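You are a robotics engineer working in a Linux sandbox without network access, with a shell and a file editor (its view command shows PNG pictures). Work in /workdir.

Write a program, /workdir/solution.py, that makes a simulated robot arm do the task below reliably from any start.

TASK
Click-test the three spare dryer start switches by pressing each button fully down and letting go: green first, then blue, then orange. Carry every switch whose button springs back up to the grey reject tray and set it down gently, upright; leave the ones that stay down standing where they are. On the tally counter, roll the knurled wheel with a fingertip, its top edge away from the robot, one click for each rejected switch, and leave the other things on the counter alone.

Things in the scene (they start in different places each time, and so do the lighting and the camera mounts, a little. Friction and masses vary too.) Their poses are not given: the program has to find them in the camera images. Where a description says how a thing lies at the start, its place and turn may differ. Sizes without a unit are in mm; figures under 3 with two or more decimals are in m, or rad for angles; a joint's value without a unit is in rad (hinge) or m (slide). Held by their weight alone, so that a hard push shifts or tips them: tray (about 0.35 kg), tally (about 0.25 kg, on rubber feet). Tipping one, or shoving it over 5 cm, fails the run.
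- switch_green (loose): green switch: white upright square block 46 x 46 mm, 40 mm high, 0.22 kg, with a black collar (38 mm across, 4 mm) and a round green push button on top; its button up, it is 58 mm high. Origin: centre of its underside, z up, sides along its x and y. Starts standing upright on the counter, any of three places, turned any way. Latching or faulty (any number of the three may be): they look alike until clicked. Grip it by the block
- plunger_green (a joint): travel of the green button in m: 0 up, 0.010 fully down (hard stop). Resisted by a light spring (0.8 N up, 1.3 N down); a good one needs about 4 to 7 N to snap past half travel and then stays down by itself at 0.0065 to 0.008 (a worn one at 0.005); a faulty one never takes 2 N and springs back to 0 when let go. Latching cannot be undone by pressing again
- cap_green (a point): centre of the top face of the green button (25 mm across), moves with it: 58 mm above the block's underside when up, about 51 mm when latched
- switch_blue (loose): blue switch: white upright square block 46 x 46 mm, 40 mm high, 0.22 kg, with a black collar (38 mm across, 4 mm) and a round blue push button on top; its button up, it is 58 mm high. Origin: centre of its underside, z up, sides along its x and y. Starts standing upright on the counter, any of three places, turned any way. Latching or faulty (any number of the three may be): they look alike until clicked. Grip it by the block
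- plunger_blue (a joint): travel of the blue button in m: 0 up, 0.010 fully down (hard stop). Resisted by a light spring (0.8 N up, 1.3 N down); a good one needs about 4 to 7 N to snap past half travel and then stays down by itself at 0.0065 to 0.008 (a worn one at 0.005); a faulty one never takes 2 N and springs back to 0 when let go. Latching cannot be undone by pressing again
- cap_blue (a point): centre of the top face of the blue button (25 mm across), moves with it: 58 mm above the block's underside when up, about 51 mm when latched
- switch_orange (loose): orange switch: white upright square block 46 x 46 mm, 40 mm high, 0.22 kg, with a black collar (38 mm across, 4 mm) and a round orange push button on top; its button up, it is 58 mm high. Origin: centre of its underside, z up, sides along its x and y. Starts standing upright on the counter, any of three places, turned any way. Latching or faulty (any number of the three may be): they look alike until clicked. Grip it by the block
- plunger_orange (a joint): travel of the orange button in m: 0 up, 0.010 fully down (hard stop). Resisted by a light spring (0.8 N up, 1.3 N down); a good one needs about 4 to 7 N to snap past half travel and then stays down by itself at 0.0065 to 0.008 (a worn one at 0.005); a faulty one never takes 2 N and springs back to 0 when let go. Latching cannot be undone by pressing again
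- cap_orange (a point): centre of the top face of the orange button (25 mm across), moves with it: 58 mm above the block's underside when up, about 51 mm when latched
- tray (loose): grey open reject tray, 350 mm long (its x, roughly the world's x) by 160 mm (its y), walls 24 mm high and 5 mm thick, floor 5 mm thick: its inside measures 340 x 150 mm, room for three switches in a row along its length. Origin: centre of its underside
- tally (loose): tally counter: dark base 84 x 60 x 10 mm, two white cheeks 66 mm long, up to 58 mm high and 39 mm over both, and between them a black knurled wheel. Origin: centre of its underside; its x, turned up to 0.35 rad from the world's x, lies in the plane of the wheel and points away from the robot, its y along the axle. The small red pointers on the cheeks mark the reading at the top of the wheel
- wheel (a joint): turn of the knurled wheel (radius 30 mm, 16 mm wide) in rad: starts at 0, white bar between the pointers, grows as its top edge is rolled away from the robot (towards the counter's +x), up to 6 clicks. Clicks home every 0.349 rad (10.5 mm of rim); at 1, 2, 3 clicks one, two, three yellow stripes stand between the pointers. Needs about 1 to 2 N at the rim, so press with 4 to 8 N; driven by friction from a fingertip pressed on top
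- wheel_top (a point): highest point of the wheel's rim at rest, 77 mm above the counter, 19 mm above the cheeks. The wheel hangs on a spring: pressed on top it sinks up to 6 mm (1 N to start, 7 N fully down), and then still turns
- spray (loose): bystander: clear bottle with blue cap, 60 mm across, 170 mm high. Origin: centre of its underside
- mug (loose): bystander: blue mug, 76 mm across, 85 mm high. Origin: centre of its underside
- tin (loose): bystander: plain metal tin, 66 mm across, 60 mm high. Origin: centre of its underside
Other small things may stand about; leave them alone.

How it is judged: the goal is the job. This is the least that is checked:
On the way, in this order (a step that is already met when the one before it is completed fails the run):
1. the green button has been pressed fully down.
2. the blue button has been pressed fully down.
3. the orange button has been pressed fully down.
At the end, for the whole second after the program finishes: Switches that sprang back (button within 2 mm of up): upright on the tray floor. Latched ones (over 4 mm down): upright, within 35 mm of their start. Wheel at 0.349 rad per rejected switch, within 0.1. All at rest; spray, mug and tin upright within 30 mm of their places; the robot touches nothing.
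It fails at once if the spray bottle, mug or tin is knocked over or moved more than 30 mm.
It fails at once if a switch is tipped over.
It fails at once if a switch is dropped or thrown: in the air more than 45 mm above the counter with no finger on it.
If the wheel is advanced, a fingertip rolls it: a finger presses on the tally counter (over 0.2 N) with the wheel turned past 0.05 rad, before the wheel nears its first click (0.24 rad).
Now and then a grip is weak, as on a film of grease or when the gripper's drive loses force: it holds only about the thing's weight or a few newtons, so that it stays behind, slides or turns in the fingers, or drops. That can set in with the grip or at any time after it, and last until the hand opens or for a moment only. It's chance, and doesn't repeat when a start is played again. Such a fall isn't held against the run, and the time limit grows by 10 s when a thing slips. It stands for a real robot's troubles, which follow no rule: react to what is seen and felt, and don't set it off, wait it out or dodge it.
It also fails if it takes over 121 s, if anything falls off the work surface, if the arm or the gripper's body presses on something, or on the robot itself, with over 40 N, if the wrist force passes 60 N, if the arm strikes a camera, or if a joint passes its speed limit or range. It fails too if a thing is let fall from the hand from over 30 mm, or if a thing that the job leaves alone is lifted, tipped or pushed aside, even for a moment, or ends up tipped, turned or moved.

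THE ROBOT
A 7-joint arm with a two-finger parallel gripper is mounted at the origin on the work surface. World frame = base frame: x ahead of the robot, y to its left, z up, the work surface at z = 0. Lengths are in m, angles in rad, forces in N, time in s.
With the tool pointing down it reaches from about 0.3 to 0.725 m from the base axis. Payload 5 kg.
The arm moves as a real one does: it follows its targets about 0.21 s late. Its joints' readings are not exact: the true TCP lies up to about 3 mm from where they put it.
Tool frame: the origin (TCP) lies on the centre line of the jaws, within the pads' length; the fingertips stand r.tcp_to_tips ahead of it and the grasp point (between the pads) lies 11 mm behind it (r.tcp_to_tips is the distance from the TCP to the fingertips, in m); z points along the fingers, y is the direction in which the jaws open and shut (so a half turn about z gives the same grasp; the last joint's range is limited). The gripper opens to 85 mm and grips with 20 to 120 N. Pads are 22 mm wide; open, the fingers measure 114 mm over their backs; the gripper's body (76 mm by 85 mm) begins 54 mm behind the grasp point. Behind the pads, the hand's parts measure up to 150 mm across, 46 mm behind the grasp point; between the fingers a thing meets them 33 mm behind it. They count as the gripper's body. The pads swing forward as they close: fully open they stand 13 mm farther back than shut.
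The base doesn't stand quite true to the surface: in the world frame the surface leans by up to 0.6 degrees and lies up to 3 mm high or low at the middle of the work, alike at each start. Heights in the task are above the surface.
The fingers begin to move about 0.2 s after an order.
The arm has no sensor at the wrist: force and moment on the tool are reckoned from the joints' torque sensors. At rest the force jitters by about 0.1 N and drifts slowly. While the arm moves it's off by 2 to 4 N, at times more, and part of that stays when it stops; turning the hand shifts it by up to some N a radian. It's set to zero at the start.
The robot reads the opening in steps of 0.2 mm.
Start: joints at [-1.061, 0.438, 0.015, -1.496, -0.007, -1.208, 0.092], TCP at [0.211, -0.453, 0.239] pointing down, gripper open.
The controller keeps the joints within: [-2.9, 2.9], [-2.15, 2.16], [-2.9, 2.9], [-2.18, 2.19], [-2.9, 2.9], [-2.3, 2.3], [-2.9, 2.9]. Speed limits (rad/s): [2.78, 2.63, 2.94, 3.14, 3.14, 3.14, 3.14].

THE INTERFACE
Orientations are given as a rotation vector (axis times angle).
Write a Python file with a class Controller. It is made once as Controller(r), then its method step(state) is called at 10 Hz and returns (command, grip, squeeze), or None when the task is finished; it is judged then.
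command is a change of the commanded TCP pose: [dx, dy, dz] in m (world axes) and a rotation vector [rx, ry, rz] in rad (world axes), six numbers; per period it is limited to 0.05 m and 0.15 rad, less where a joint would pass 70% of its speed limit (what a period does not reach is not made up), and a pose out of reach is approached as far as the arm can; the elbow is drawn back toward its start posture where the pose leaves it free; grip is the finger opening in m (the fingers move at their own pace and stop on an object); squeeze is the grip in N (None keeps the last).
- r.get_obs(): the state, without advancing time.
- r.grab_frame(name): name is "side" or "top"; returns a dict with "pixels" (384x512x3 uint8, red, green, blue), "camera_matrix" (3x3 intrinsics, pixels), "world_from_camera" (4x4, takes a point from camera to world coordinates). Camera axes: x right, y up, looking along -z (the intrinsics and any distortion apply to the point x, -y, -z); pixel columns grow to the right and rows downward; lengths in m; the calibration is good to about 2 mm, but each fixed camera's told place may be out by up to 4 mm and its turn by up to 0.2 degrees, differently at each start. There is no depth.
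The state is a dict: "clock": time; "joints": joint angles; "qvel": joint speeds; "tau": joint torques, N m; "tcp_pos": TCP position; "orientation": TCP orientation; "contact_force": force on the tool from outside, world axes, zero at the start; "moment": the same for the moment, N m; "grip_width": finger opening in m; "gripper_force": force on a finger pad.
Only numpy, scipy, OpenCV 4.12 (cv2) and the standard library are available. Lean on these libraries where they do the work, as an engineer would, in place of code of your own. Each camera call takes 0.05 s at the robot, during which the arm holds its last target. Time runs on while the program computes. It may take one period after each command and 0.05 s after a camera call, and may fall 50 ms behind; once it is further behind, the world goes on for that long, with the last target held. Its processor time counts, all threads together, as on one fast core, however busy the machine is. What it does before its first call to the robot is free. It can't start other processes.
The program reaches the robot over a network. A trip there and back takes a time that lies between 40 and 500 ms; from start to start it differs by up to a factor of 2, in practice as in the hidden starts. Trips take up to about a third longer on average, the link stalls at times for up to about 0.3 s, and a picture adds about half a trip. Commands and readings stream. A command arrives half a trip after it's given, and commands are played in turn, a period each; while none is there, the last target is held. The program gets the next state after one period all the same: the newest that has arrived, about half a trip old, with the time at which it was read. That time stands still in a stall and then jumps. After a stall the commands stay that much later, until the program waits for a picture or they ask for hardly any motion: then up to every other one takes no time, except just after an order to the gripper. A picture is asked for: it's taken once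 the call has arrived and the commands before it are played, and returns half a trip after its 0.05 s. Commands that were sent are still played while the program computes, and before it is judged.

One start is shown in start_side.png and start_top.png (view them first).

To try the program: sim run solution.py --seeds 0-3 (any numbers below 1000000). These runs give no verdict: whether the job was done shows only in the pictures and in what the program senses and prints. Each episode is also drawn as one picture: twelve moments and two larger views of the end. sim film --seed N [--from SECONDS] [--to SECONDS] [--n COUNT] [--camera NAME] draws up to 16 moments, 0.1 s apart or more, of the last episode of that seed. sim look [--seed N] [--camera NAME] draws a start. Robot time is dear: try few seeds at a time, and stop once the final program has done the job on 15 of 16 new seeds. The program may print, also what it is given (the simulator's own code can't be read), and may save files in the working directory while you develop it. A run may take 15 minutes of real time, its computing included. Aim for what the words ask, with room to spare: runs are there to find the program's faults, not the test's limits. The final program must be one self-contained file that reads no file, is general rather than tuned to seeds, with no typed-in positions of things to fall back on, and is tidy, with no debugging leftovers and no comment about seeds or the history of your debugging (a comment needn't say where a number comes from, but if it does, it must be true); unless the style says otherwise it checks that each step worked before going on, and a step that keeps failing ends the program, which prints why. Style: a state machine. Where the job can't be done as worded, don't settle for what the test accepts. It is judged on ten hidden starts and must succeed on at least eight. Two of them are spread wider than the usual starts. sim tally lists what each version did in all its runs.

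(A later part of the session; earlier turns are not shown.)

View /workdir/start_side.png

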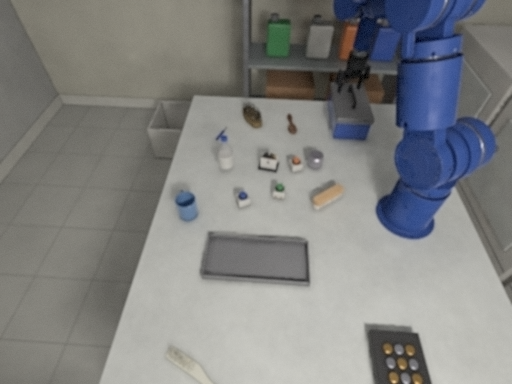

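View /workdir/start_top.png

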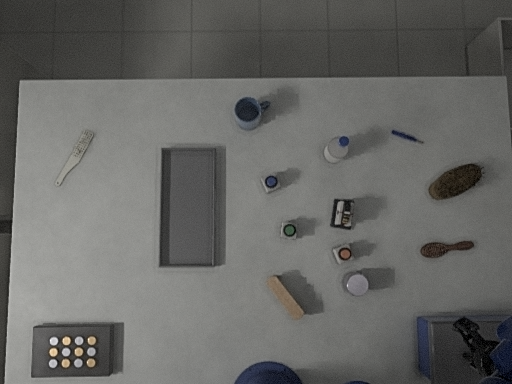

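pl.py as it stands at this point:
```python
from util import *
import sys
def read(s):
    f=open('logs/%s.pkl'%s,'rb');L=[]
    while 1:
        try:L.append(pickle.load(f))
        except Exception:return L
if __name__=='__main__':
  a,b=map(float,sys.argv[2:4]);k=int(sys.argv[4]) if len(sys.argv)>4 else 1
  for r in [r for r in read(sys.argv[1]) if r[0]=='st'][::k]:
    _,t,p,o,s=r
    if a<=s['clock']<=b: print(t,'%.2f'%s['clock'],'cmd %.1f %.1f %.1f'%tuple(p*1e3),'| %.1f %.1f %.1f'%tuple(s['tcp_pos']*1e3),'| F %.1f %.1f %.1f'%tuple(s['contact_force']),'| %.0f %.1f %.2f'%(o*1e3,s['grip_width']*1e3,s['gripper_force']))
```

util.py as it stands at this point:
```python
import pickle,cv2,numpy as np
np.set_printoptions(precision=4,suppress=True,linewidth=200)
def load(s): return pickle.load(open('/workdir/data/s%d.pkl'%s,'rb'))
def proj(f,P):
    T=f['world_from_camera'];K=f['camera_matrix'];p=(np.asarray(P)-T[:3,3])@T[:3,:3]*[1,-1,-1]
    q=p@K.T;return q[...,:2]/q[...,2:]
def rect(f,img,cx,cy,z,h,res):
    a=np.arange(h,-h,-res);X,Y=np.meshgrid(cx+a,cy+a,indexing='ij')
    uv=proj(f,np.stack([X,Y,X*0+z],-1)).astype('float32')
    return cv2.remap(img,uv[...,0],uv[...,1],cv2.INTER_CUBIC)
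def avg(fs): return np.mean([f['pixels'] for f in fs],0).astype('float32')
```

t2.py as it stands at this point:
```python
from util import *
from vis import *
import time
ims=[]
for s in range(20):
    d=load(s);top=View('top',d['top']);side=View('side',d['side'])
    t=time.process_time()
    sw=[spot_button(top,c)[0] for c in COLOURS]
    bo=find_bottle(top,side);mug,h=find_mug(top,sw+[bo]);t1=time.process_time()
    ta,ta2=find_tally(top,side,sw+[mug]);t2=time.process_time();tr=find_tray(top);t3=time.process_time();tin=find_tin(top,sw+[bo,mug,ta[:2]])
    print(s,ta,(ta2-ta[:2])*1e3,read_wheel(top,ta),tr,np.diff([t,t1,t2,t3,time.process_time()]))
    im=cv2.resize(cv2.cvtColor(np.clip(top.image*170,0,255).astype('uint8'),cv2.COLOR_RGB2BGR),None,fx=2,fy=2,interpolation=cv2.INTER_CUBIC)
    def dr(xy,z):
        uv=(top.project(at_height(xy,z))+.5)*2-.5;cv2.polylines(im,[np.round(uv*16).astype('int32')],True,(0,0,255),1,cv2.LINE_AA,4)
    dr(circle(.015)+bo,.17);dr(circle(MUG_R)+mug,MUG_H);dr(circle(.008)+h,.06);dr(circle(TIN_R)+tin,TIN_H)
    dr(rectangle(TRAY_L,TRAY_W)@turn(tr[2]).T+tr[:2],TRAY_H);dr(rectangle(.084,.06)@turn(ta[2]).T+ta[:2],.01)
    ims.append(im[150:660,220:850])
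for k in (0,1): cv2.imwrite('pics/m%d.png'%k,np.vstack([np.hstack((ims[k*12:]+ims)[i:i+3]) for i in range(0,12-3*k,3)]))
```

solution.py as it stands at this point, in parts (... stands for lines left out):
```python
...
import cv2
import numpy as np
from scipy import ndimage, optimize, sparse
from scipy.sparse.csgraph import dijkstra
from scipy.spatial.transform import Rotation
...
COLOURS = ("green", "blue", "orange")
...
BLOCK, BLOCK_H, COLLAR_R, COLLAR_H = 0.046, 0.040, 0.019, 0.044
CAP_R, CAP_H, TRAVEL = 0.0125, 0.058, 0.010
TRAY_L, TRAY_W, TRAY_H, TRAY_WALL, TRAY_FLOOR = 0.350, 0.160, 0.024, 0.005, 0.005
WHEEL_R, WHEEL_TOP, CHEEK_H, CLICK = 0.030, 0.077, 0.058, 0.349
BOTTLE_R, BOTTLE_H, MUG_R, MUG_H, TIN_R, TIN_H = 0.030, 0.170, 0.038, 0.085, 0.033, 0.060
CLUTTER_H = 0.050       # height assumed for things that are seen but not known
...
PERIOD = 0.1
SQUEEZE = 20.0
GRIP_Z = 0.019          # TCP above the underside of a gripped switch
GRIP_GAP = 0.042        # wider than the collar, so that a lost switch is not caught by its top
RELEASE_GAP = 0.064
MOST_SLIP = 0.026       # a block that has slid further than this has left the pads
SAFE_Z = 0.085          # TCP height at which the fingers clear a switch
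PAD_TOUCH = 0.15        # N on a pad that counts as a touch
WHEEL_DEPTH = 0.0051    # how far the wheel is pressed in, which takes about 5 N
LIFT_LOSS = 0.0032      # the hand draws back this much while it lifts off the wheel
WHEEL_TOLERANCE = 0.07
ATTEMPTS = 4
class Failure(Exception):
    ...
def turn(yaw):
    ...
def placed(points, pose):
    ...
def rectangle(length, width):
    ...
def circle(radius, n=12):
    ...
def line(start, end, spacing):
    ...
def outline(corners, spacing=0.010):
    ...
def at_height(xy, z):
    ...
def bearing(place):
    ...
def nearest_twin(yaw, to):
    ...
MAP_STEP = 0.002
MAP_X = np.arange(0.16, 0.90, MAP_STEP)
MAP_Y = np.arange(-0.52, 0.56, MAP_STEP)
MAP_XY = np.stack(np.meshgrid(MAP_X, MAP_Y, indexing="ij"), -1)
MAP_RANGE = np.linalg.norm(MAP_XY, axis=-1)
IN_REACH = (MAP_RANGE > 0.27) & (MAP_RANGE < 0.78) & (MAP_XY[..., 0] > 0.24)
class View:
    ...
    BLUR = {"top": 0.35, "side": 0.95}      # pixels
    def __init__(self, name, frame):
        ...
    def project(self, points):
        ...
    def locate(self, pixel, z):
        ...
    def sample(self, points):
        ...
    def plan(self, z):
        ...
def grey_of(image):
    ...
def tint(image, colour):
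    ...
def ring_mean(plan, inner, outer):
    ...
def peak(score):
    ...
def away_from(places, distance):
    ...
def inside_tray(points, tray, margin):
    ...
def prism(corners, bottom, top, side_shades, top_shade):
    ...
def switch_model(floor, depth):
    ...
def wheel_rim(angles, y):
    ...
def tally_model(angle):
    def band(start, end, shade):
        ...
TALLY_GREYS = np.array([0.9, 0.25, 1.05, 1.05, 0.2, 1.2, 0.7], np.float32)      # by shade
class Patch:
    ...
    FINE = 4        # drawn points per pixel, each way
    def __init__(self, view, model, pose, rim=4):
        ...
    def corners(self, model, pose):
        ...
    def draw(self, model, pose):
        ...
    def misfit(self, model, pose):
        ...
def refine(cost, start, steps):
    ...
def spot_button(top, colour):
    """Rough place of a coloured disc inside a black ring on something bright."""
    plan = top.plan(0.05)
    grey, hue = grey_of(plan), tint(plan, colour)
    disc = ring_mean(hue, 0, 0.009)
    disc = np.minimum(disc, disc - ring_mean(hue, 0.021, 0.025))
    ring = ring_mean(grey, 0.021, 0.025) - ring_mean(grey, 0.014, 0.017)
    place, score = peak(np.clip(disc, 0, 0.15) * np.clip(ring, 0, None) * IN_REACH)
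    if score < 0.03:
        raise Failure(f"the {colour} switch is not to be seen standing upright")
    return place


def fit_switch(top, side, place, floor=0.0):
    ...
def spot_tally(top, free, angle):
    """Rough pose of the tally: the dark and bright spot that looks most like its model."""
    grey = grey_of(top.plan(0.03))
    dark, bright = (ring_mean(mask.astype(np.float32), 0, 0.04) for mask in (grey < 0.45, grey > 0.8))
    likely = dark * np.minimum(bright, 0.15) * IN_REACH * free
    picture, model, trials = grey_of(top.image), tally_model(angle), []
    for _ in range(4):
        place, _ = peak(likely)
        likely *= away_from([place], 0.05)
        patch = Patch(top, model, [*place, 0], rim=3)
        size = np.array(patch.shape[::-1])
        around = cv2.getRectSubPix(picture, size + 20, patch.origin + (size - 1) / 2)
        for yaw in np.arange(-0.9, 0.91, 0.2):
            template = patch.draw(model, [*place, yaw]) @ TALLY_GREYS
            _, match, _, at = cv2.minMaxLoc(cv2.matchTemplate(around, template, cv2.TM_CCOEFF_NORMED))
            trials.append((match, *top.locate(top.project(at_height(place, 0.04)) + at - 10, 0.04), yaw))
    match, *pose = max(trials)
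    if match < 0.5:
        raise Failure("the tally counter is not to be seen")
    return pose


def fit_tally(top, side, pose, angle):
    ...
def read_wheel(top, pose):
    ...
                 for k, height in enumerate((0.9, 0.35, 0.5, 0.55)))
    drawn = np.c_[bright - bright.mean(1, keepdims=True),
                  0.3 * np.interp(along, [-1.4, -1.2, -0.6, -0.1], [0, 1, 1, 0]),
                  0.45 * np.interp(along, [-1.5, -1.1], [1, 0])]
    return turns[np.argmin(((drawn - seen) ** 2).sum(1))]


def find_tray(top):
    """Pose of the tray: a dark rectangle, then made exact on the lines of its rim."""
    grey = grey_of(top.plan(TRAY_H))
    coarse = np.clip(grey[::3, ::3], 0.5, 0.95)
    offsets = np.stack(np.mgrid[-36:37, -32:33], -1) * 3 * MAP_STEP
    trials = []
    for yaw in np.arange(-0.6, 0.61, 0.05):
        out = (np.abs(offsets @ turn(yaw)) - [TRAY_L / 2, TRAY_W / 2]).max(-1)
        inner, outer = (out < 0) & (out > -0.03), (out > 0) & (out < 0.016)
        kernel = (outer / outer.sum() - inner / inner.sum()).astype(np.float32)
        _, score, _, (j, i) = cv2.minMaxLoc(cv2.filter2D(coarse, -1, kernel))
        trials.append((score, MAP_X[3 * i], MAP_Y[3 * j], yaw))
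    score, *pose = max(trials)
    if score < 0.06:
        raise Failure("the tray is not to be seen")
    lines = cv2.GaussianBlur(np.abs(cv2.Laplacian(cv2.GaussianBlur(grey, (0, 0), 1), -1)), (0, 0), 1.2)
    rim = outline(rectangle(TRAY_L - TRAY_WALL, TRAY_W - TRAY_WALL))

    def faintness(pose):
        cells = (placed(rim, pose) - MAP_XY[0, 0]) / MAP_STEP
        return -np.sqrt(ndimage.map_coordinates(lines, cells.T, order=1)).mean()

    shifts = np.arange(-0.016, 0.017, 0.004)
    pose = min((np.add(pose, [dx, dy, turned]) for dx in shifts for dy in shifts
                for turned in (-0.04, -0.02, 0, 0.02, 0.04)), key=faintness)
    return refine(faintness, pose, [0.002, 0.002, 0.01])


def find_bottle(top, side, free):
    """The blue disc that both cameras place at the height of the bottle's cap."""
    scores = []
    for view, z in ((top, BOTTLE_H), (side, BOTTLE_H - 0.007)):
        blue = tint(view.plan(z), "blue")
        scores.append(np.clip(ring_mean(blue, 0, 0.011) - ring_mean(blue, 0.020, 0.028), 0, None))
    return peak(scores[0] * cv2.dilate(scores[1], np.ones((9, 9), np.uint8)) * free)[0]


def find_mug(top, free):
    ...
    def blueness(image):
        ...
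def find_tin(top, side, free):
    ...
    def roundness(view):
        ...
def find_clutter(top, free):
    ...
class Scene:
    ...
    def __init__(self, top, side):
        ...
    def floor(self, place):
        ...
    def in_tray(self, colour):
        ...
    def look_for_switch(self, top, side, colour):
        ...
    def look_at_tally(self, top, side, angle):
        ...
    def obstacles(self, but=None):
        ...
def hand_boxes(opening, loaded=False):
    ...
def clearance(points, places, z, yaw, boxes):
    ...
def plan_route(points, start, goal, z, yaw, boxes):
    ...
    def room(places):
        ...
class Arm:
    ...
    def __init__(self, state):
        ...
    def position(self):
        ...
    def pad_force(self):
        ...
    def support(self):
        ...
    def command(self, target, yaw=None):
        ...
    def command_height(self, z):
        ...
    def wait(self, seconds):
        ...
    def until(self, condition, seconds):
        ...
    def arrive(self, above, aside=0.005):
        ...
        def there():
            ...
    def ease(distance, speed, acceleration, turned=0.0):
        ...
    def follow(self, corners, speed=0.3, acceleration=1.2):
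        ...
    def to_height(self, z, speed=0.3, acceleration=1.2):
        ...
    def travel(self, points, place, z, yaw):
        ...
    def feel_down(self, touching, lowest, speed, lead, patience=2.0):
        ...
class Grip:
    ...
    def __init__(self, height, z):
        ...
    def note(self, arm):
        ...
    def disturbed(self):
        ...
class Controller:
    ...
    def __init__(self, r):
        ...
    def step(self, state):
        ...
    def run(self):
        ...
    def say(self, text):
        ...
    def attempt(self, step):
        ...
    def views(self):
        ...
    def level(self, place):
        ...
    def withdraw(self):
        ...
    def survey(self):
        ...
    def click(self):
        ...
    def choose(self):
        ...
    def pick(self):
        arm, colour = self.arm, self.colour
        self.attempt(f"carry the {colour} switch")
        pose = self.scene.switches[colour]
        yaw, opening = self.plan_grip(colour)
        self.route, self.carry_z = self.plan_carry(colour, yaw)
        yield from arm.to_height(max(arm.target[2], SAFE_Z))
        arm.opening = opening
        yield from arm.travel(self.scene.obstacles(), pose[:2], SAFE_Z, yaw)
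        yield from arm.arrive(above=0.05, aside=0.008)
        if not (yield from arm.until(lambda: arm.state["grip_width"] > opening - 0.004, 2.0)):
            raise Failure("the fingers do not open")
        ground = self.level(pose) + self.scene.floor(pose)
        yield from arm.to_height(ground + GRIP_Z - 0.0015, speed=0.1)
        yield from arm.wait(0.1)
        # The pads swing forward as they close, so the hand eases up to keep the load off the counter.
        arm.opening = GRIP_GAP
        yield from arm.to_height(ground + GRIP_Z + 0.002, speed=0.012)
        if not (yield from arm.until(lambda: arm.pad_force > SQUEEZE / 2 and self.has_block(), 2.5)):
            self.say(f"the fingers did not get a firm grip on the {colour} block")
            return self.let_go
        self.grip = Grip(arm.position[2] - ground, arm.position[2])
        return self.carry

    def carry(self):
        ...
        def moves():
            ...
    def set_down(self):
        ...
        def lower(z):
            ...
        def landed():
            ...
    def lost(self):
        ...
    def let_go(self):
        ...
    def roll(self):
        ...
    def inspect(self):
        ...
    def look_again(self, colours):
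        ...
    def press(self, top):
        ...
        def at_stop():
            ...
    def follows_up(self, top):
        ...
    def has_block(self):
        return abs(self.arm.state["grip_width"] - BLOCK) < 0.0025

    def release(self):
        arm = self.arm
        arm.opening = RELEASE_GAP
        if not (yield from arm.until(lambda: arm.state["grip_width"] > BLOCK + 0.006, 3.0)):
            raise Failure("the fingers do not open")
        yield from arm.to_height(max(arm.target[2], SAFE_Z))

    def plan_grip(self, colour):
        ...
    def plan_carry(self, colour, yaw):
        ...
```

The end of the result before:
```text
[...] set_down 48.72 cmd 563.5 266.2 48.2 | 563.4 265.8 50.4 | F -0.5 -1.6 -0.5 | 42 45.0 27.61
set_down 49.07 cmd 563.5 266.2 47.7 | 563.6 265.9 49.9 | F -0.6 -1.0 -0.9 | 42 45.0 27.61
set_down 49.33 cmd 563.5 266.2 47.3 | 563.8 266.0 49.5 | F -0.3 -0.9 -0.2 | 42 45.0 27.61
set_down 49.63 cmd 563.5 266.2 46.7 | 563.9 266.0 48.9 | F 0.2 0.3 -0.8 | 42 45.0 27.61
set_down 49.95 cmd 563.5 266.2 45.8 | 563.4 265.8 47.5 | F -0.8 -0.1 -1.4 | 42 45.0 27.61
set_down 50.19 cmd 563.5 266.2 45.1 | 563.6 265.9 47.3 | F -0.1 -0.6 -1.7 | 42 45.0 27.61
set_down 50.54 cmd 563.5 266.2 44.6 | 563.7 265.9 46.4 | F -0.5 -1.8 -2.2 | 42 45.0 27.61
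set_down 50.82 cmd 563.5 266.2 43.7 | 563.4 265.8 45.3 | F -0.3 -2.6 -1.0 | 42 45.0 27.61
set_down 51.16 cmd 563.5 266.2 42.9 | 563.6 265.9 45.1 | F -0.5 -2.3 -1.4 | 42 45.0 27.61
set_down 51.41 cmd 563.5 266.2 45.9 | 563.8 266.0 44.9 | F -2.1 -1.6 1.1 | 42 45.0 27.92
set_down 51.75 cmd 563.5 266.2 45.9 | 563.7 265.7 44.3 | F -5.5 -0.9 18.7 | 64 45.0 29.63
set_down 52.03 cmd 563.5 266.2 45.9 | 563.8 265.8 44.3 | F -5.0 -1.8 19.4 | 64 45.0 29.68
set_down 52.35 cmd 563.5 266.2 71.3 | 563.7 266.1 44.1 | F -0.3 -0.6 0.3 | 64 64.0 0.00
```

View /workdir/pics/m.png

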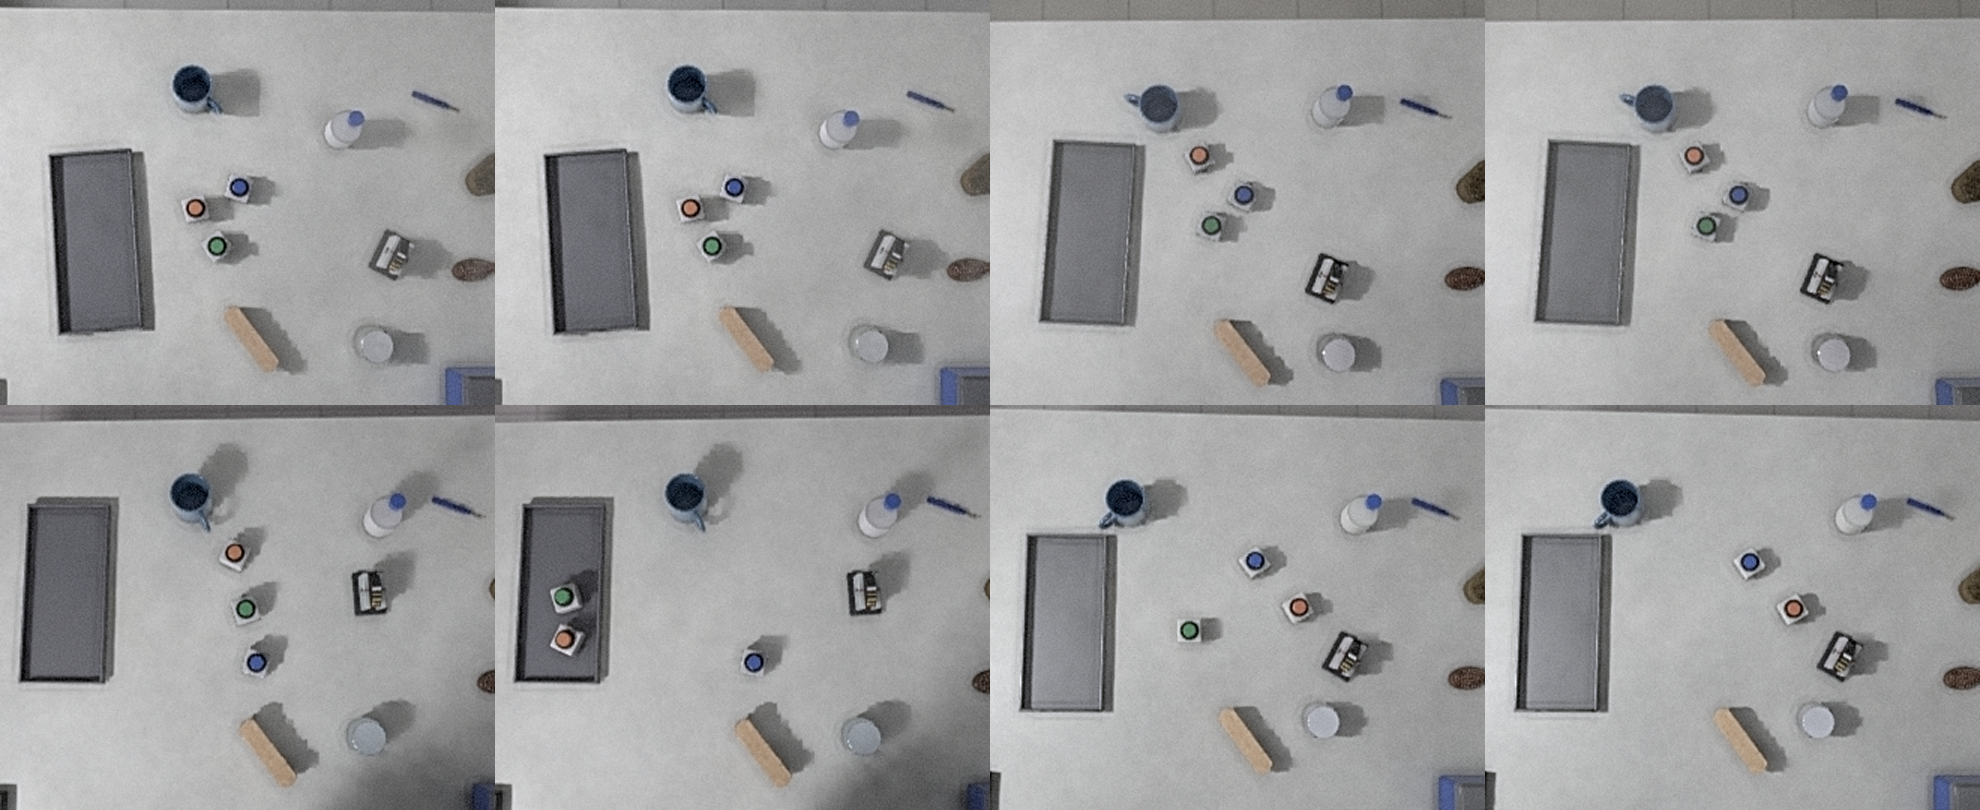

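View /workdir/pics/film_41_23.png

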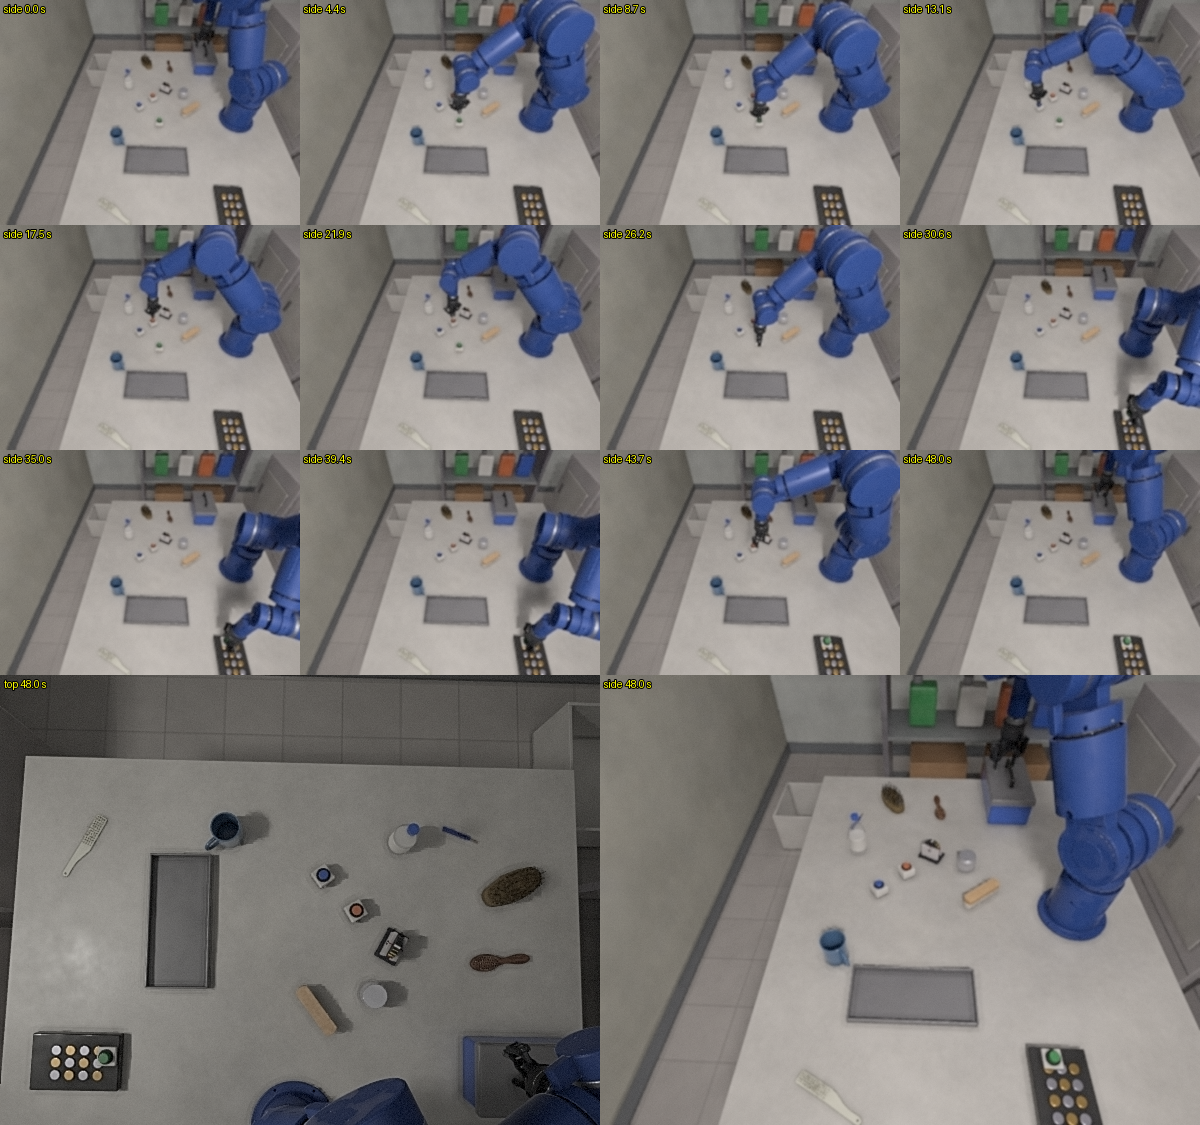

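```bash
cd /workdir; mkdir -p looks; time for s in $(seq 1000 1119); do f=$(sim look --seed $s --camera top | awk '{print $2}'); cp $f looks/$s.png; done; python3 - <<'E'
from pl import *
for s in (20,21,22,23,24):
    P=[r for r in read(s) if r[0]=='pic'];pickle.dump({'top':[P[0][2]],'side':[P[1][2]]},open('data/s%d.pkl'%s,'wb'))
s=open('solution.py').read()
def rep(a,b):
    global s
    assert s.count(a)==1,a
    s=s.replace(a,b)
def sec(a,b,new):
    i=s.index(a);rep(s[i:s.index(b,i)],new)
sec('def find_tray','def find_bottle','''def find_tray(top):
    """Pose of the tray: the rectangle of its size whose four sides all show as thin lines."""
    grey = cv2.GaussianBlur(grey_of(top.plan(TRAY_H)), (0, 0), 1)
    lines = cv2.GaussianBlur(np.abs(cv2.Laplacian(grey, -1)), (0, 0), 1.2)
    lines = np.clip(lines - np.median(lines), 0, 0.03)
    corners = rectangle(TRAY_L - TRAY_WALL, TRAY_W - TRAY_WALL)
    sides = np.linspace(corners, np.roll(corners, 1, 0), 24, axis=1)

    coarse, trials = cv2.dilate(lines, np.ones((3, 3), np.uint8))[::3, ::3], []
    padded = np.pad(coarse, 36)
    for yaw in np.arange(-0.6, 0.61, 0.04):
        cells = np.round(sides[:, ::2] @ turn(yaw).T / (3 * MAP_STEP)).astype(int) + 36
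        each = [np.mean([padded[i:i + coarse.shape[0], j:j + coarse.shape[1]] for i, j in side], 0)
                for side in cells]
        _, score, _, (j, i) = cv2.minMaxLoc((np.mean(each, 0) + np.min(each, 0)) * IN_REACH[::3, ::3])
        trials.append((score, MAP_X[3 * i], MAP_Y[3 * j], yaw))
    score, *pose = max(trials)
    if score < 0.015:
        raise Failure("the tray is not to be seen")

    def faintness(pose):
        cells = (placed(sides, pose).reshape(-1, 2) - MAP_XY[0, 0]) / MAP_STEP
        return -ndimage.map_coordinates(lines, cells.T, order=1).mean()

    return refine(faintness, pose, [0.003, 0.003, 0.02])


''')
rep('''    """Rough pose of the tally: the dark and bright spot that looks most like its model."""
    grey = grey_of(top.plan(0.03))
    dark, bright = (ring_mean(mask.astype(np.float32), 0, 0.04) for mask in (grey < 0.45, grey > 0.8))
    likely = dark * np.minimum(bright, 0.15) * IN_REACH * free
''','''    """Rough pose of the tally: the spot of strong contrast that looks most like its model."""
    grey = grey_of(top.plan(0.03))
    contrast = np.abs(grey - cv2.GaussianBlur(grey, (0, 0), 3))
    likely = ring_mean(contrast * free, 0, 0.04) * IN_REACH * free
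''')
rep("abs(self.arm.state[\"grip_width\"] - BLOCK) < 0.0025","-0.0025 < self.arm.state[\"grip_width\"] - BLOCK < 0.008      # wider if it sits askew")
rep('arm.state["grip_width"] > BLOCK + 0.006','arm.state["grip_width"] > RELEASE_GAP - 0.006')
rep('''        yield from arm.wait(0.1)
        # The pads swing forward as they close, so the hand eases up to keep the load off the counter.
        arm.opening = GRIP_GAP
        yield from arm.to_height(ground + GRIP_Z + 0.002, speed=0.012)
''','''        # The pads swing forward as they close, so the hand eases up to keep the load off the counter.
        yield from arm.to_height(ground + GRIP_Z + 0.002, speed=0.014)
        arm.opening = GRIP_GAP
        yield from arm.wait(0.2)
''')
rep("ground + GRIP_Z - 0.0015","ground + GRIP_Z - 0.0025")
open('solution.py','w').write(s)
E
cat > t6.py <<'E'
from util import *
import glob,time
src=open('solution.py').read().replace("    if score < 0.015:","    D['tray']=score\n    if score < 0.015:").replace("    if match < 0.5:","    D['tally']=match;D['t2']=max([t[0] for t in trials if np.hypot(t[1]-pose[0],t[2]-pose[1])>.05]+[0]);D['rank']=trials.index(max(trials))//10\n    if match < 0.5:").replace("    if score < 0.03:","    D[colour]=score;D[colour+'2']=peak(np.clip(disc, 0, 0.15) * np.clip(ring, 0, None) * IN_REACH*away_from([place],.03))[1]\n    if score < 0.03:")
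D={};exec(src)
f0=load(5)['top'][0];ims=[];R=[]
fr=[dict(f0,pixels=cv2.imread(p)[...,::-1]) for p in sorted(glob.glob('looks/*.png'))]+[load(s)['top'][0] for s in range(25)]
for k,f in enumerate(fr):
    top=View('top',f)
    try:
        sw=[spot_button(top,c) for c in COLOURS];tr=find_tray(top)
        free = (MAP_RANGE > 0.25) & (MAP_XY[..., 0] > 0.24) & ~inside_tray(MAP_XY, tr, -0.012)&away_from(sw,.045)
        mug,h=find_mug(top,free);free&=away_from([mug],.055);ta=spot_tally(top,free,0)
    except Failure as e: print(k,e,D);continue
    R.append(list(D.values()))
    im=np.clip(top.image*170,0,255).astype('uint8')[...,::-1].copy()
    def dr(xy,z,c=(0,0,255)): cv2.polylines(im,[np.round(top.project(at_height(xy,z))*16).astype('int32')],True,c,1,cv2.LINE_AA,4)
    dr(placed(rectangle(TRAY_L,TRAY_W),tr),TRAY_H);dr(placed(rectangle(.084,.06),ta),.01);dr(mug+circle(MUG_R),MUG_H)
    for p,c in zip(sw,((0,255,0),(255,0,0),(0,140,255))): dr(p+circle(.03),.05,c)
    ims.append(cv2.resize(im[65:305,110:440],None,fx=.75,fy=.75,interpolation=cv2.INTER_AREA))
R=np.array(R);print(list(D));print(R.min(0),np.median(R,0),R.max(0),sep='\n')
while len(ims)%80: ims.append(ims[0]*0)
for k in range(2): cv2.imwrite('pics/m%d.png'%k,np.vstack([np.hstack(ims[i:i+8]) for i in range(80*k,80*k+80,8)]))
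E
OMP_NUM_THREADS=1 python3 t6.py
```

View /workdir/pics/m0.png

View /workdir/pics/m1.png

```text
['green', 'green2', 'blue', 'blue2', 'orange', 'orange2', 'tray', 'tally', 't2', 'rank']
[0.044  0.     0.0335 0.0004 0.0639 0.0052 0.0427 0.6487 0.     0.    ]
[0.0968 0.0002 0.0947 0.0107 0.0956 0.0148 0.0566 0.7734 0.2432 0.    ]
[0.1158 0.0039 0.1126 0.0532 0.114  0.0202 0.06   0.8621 0.4177 0.    ]

real	6m20.962s
user	0m4.955s
sys	0m1.637s
```

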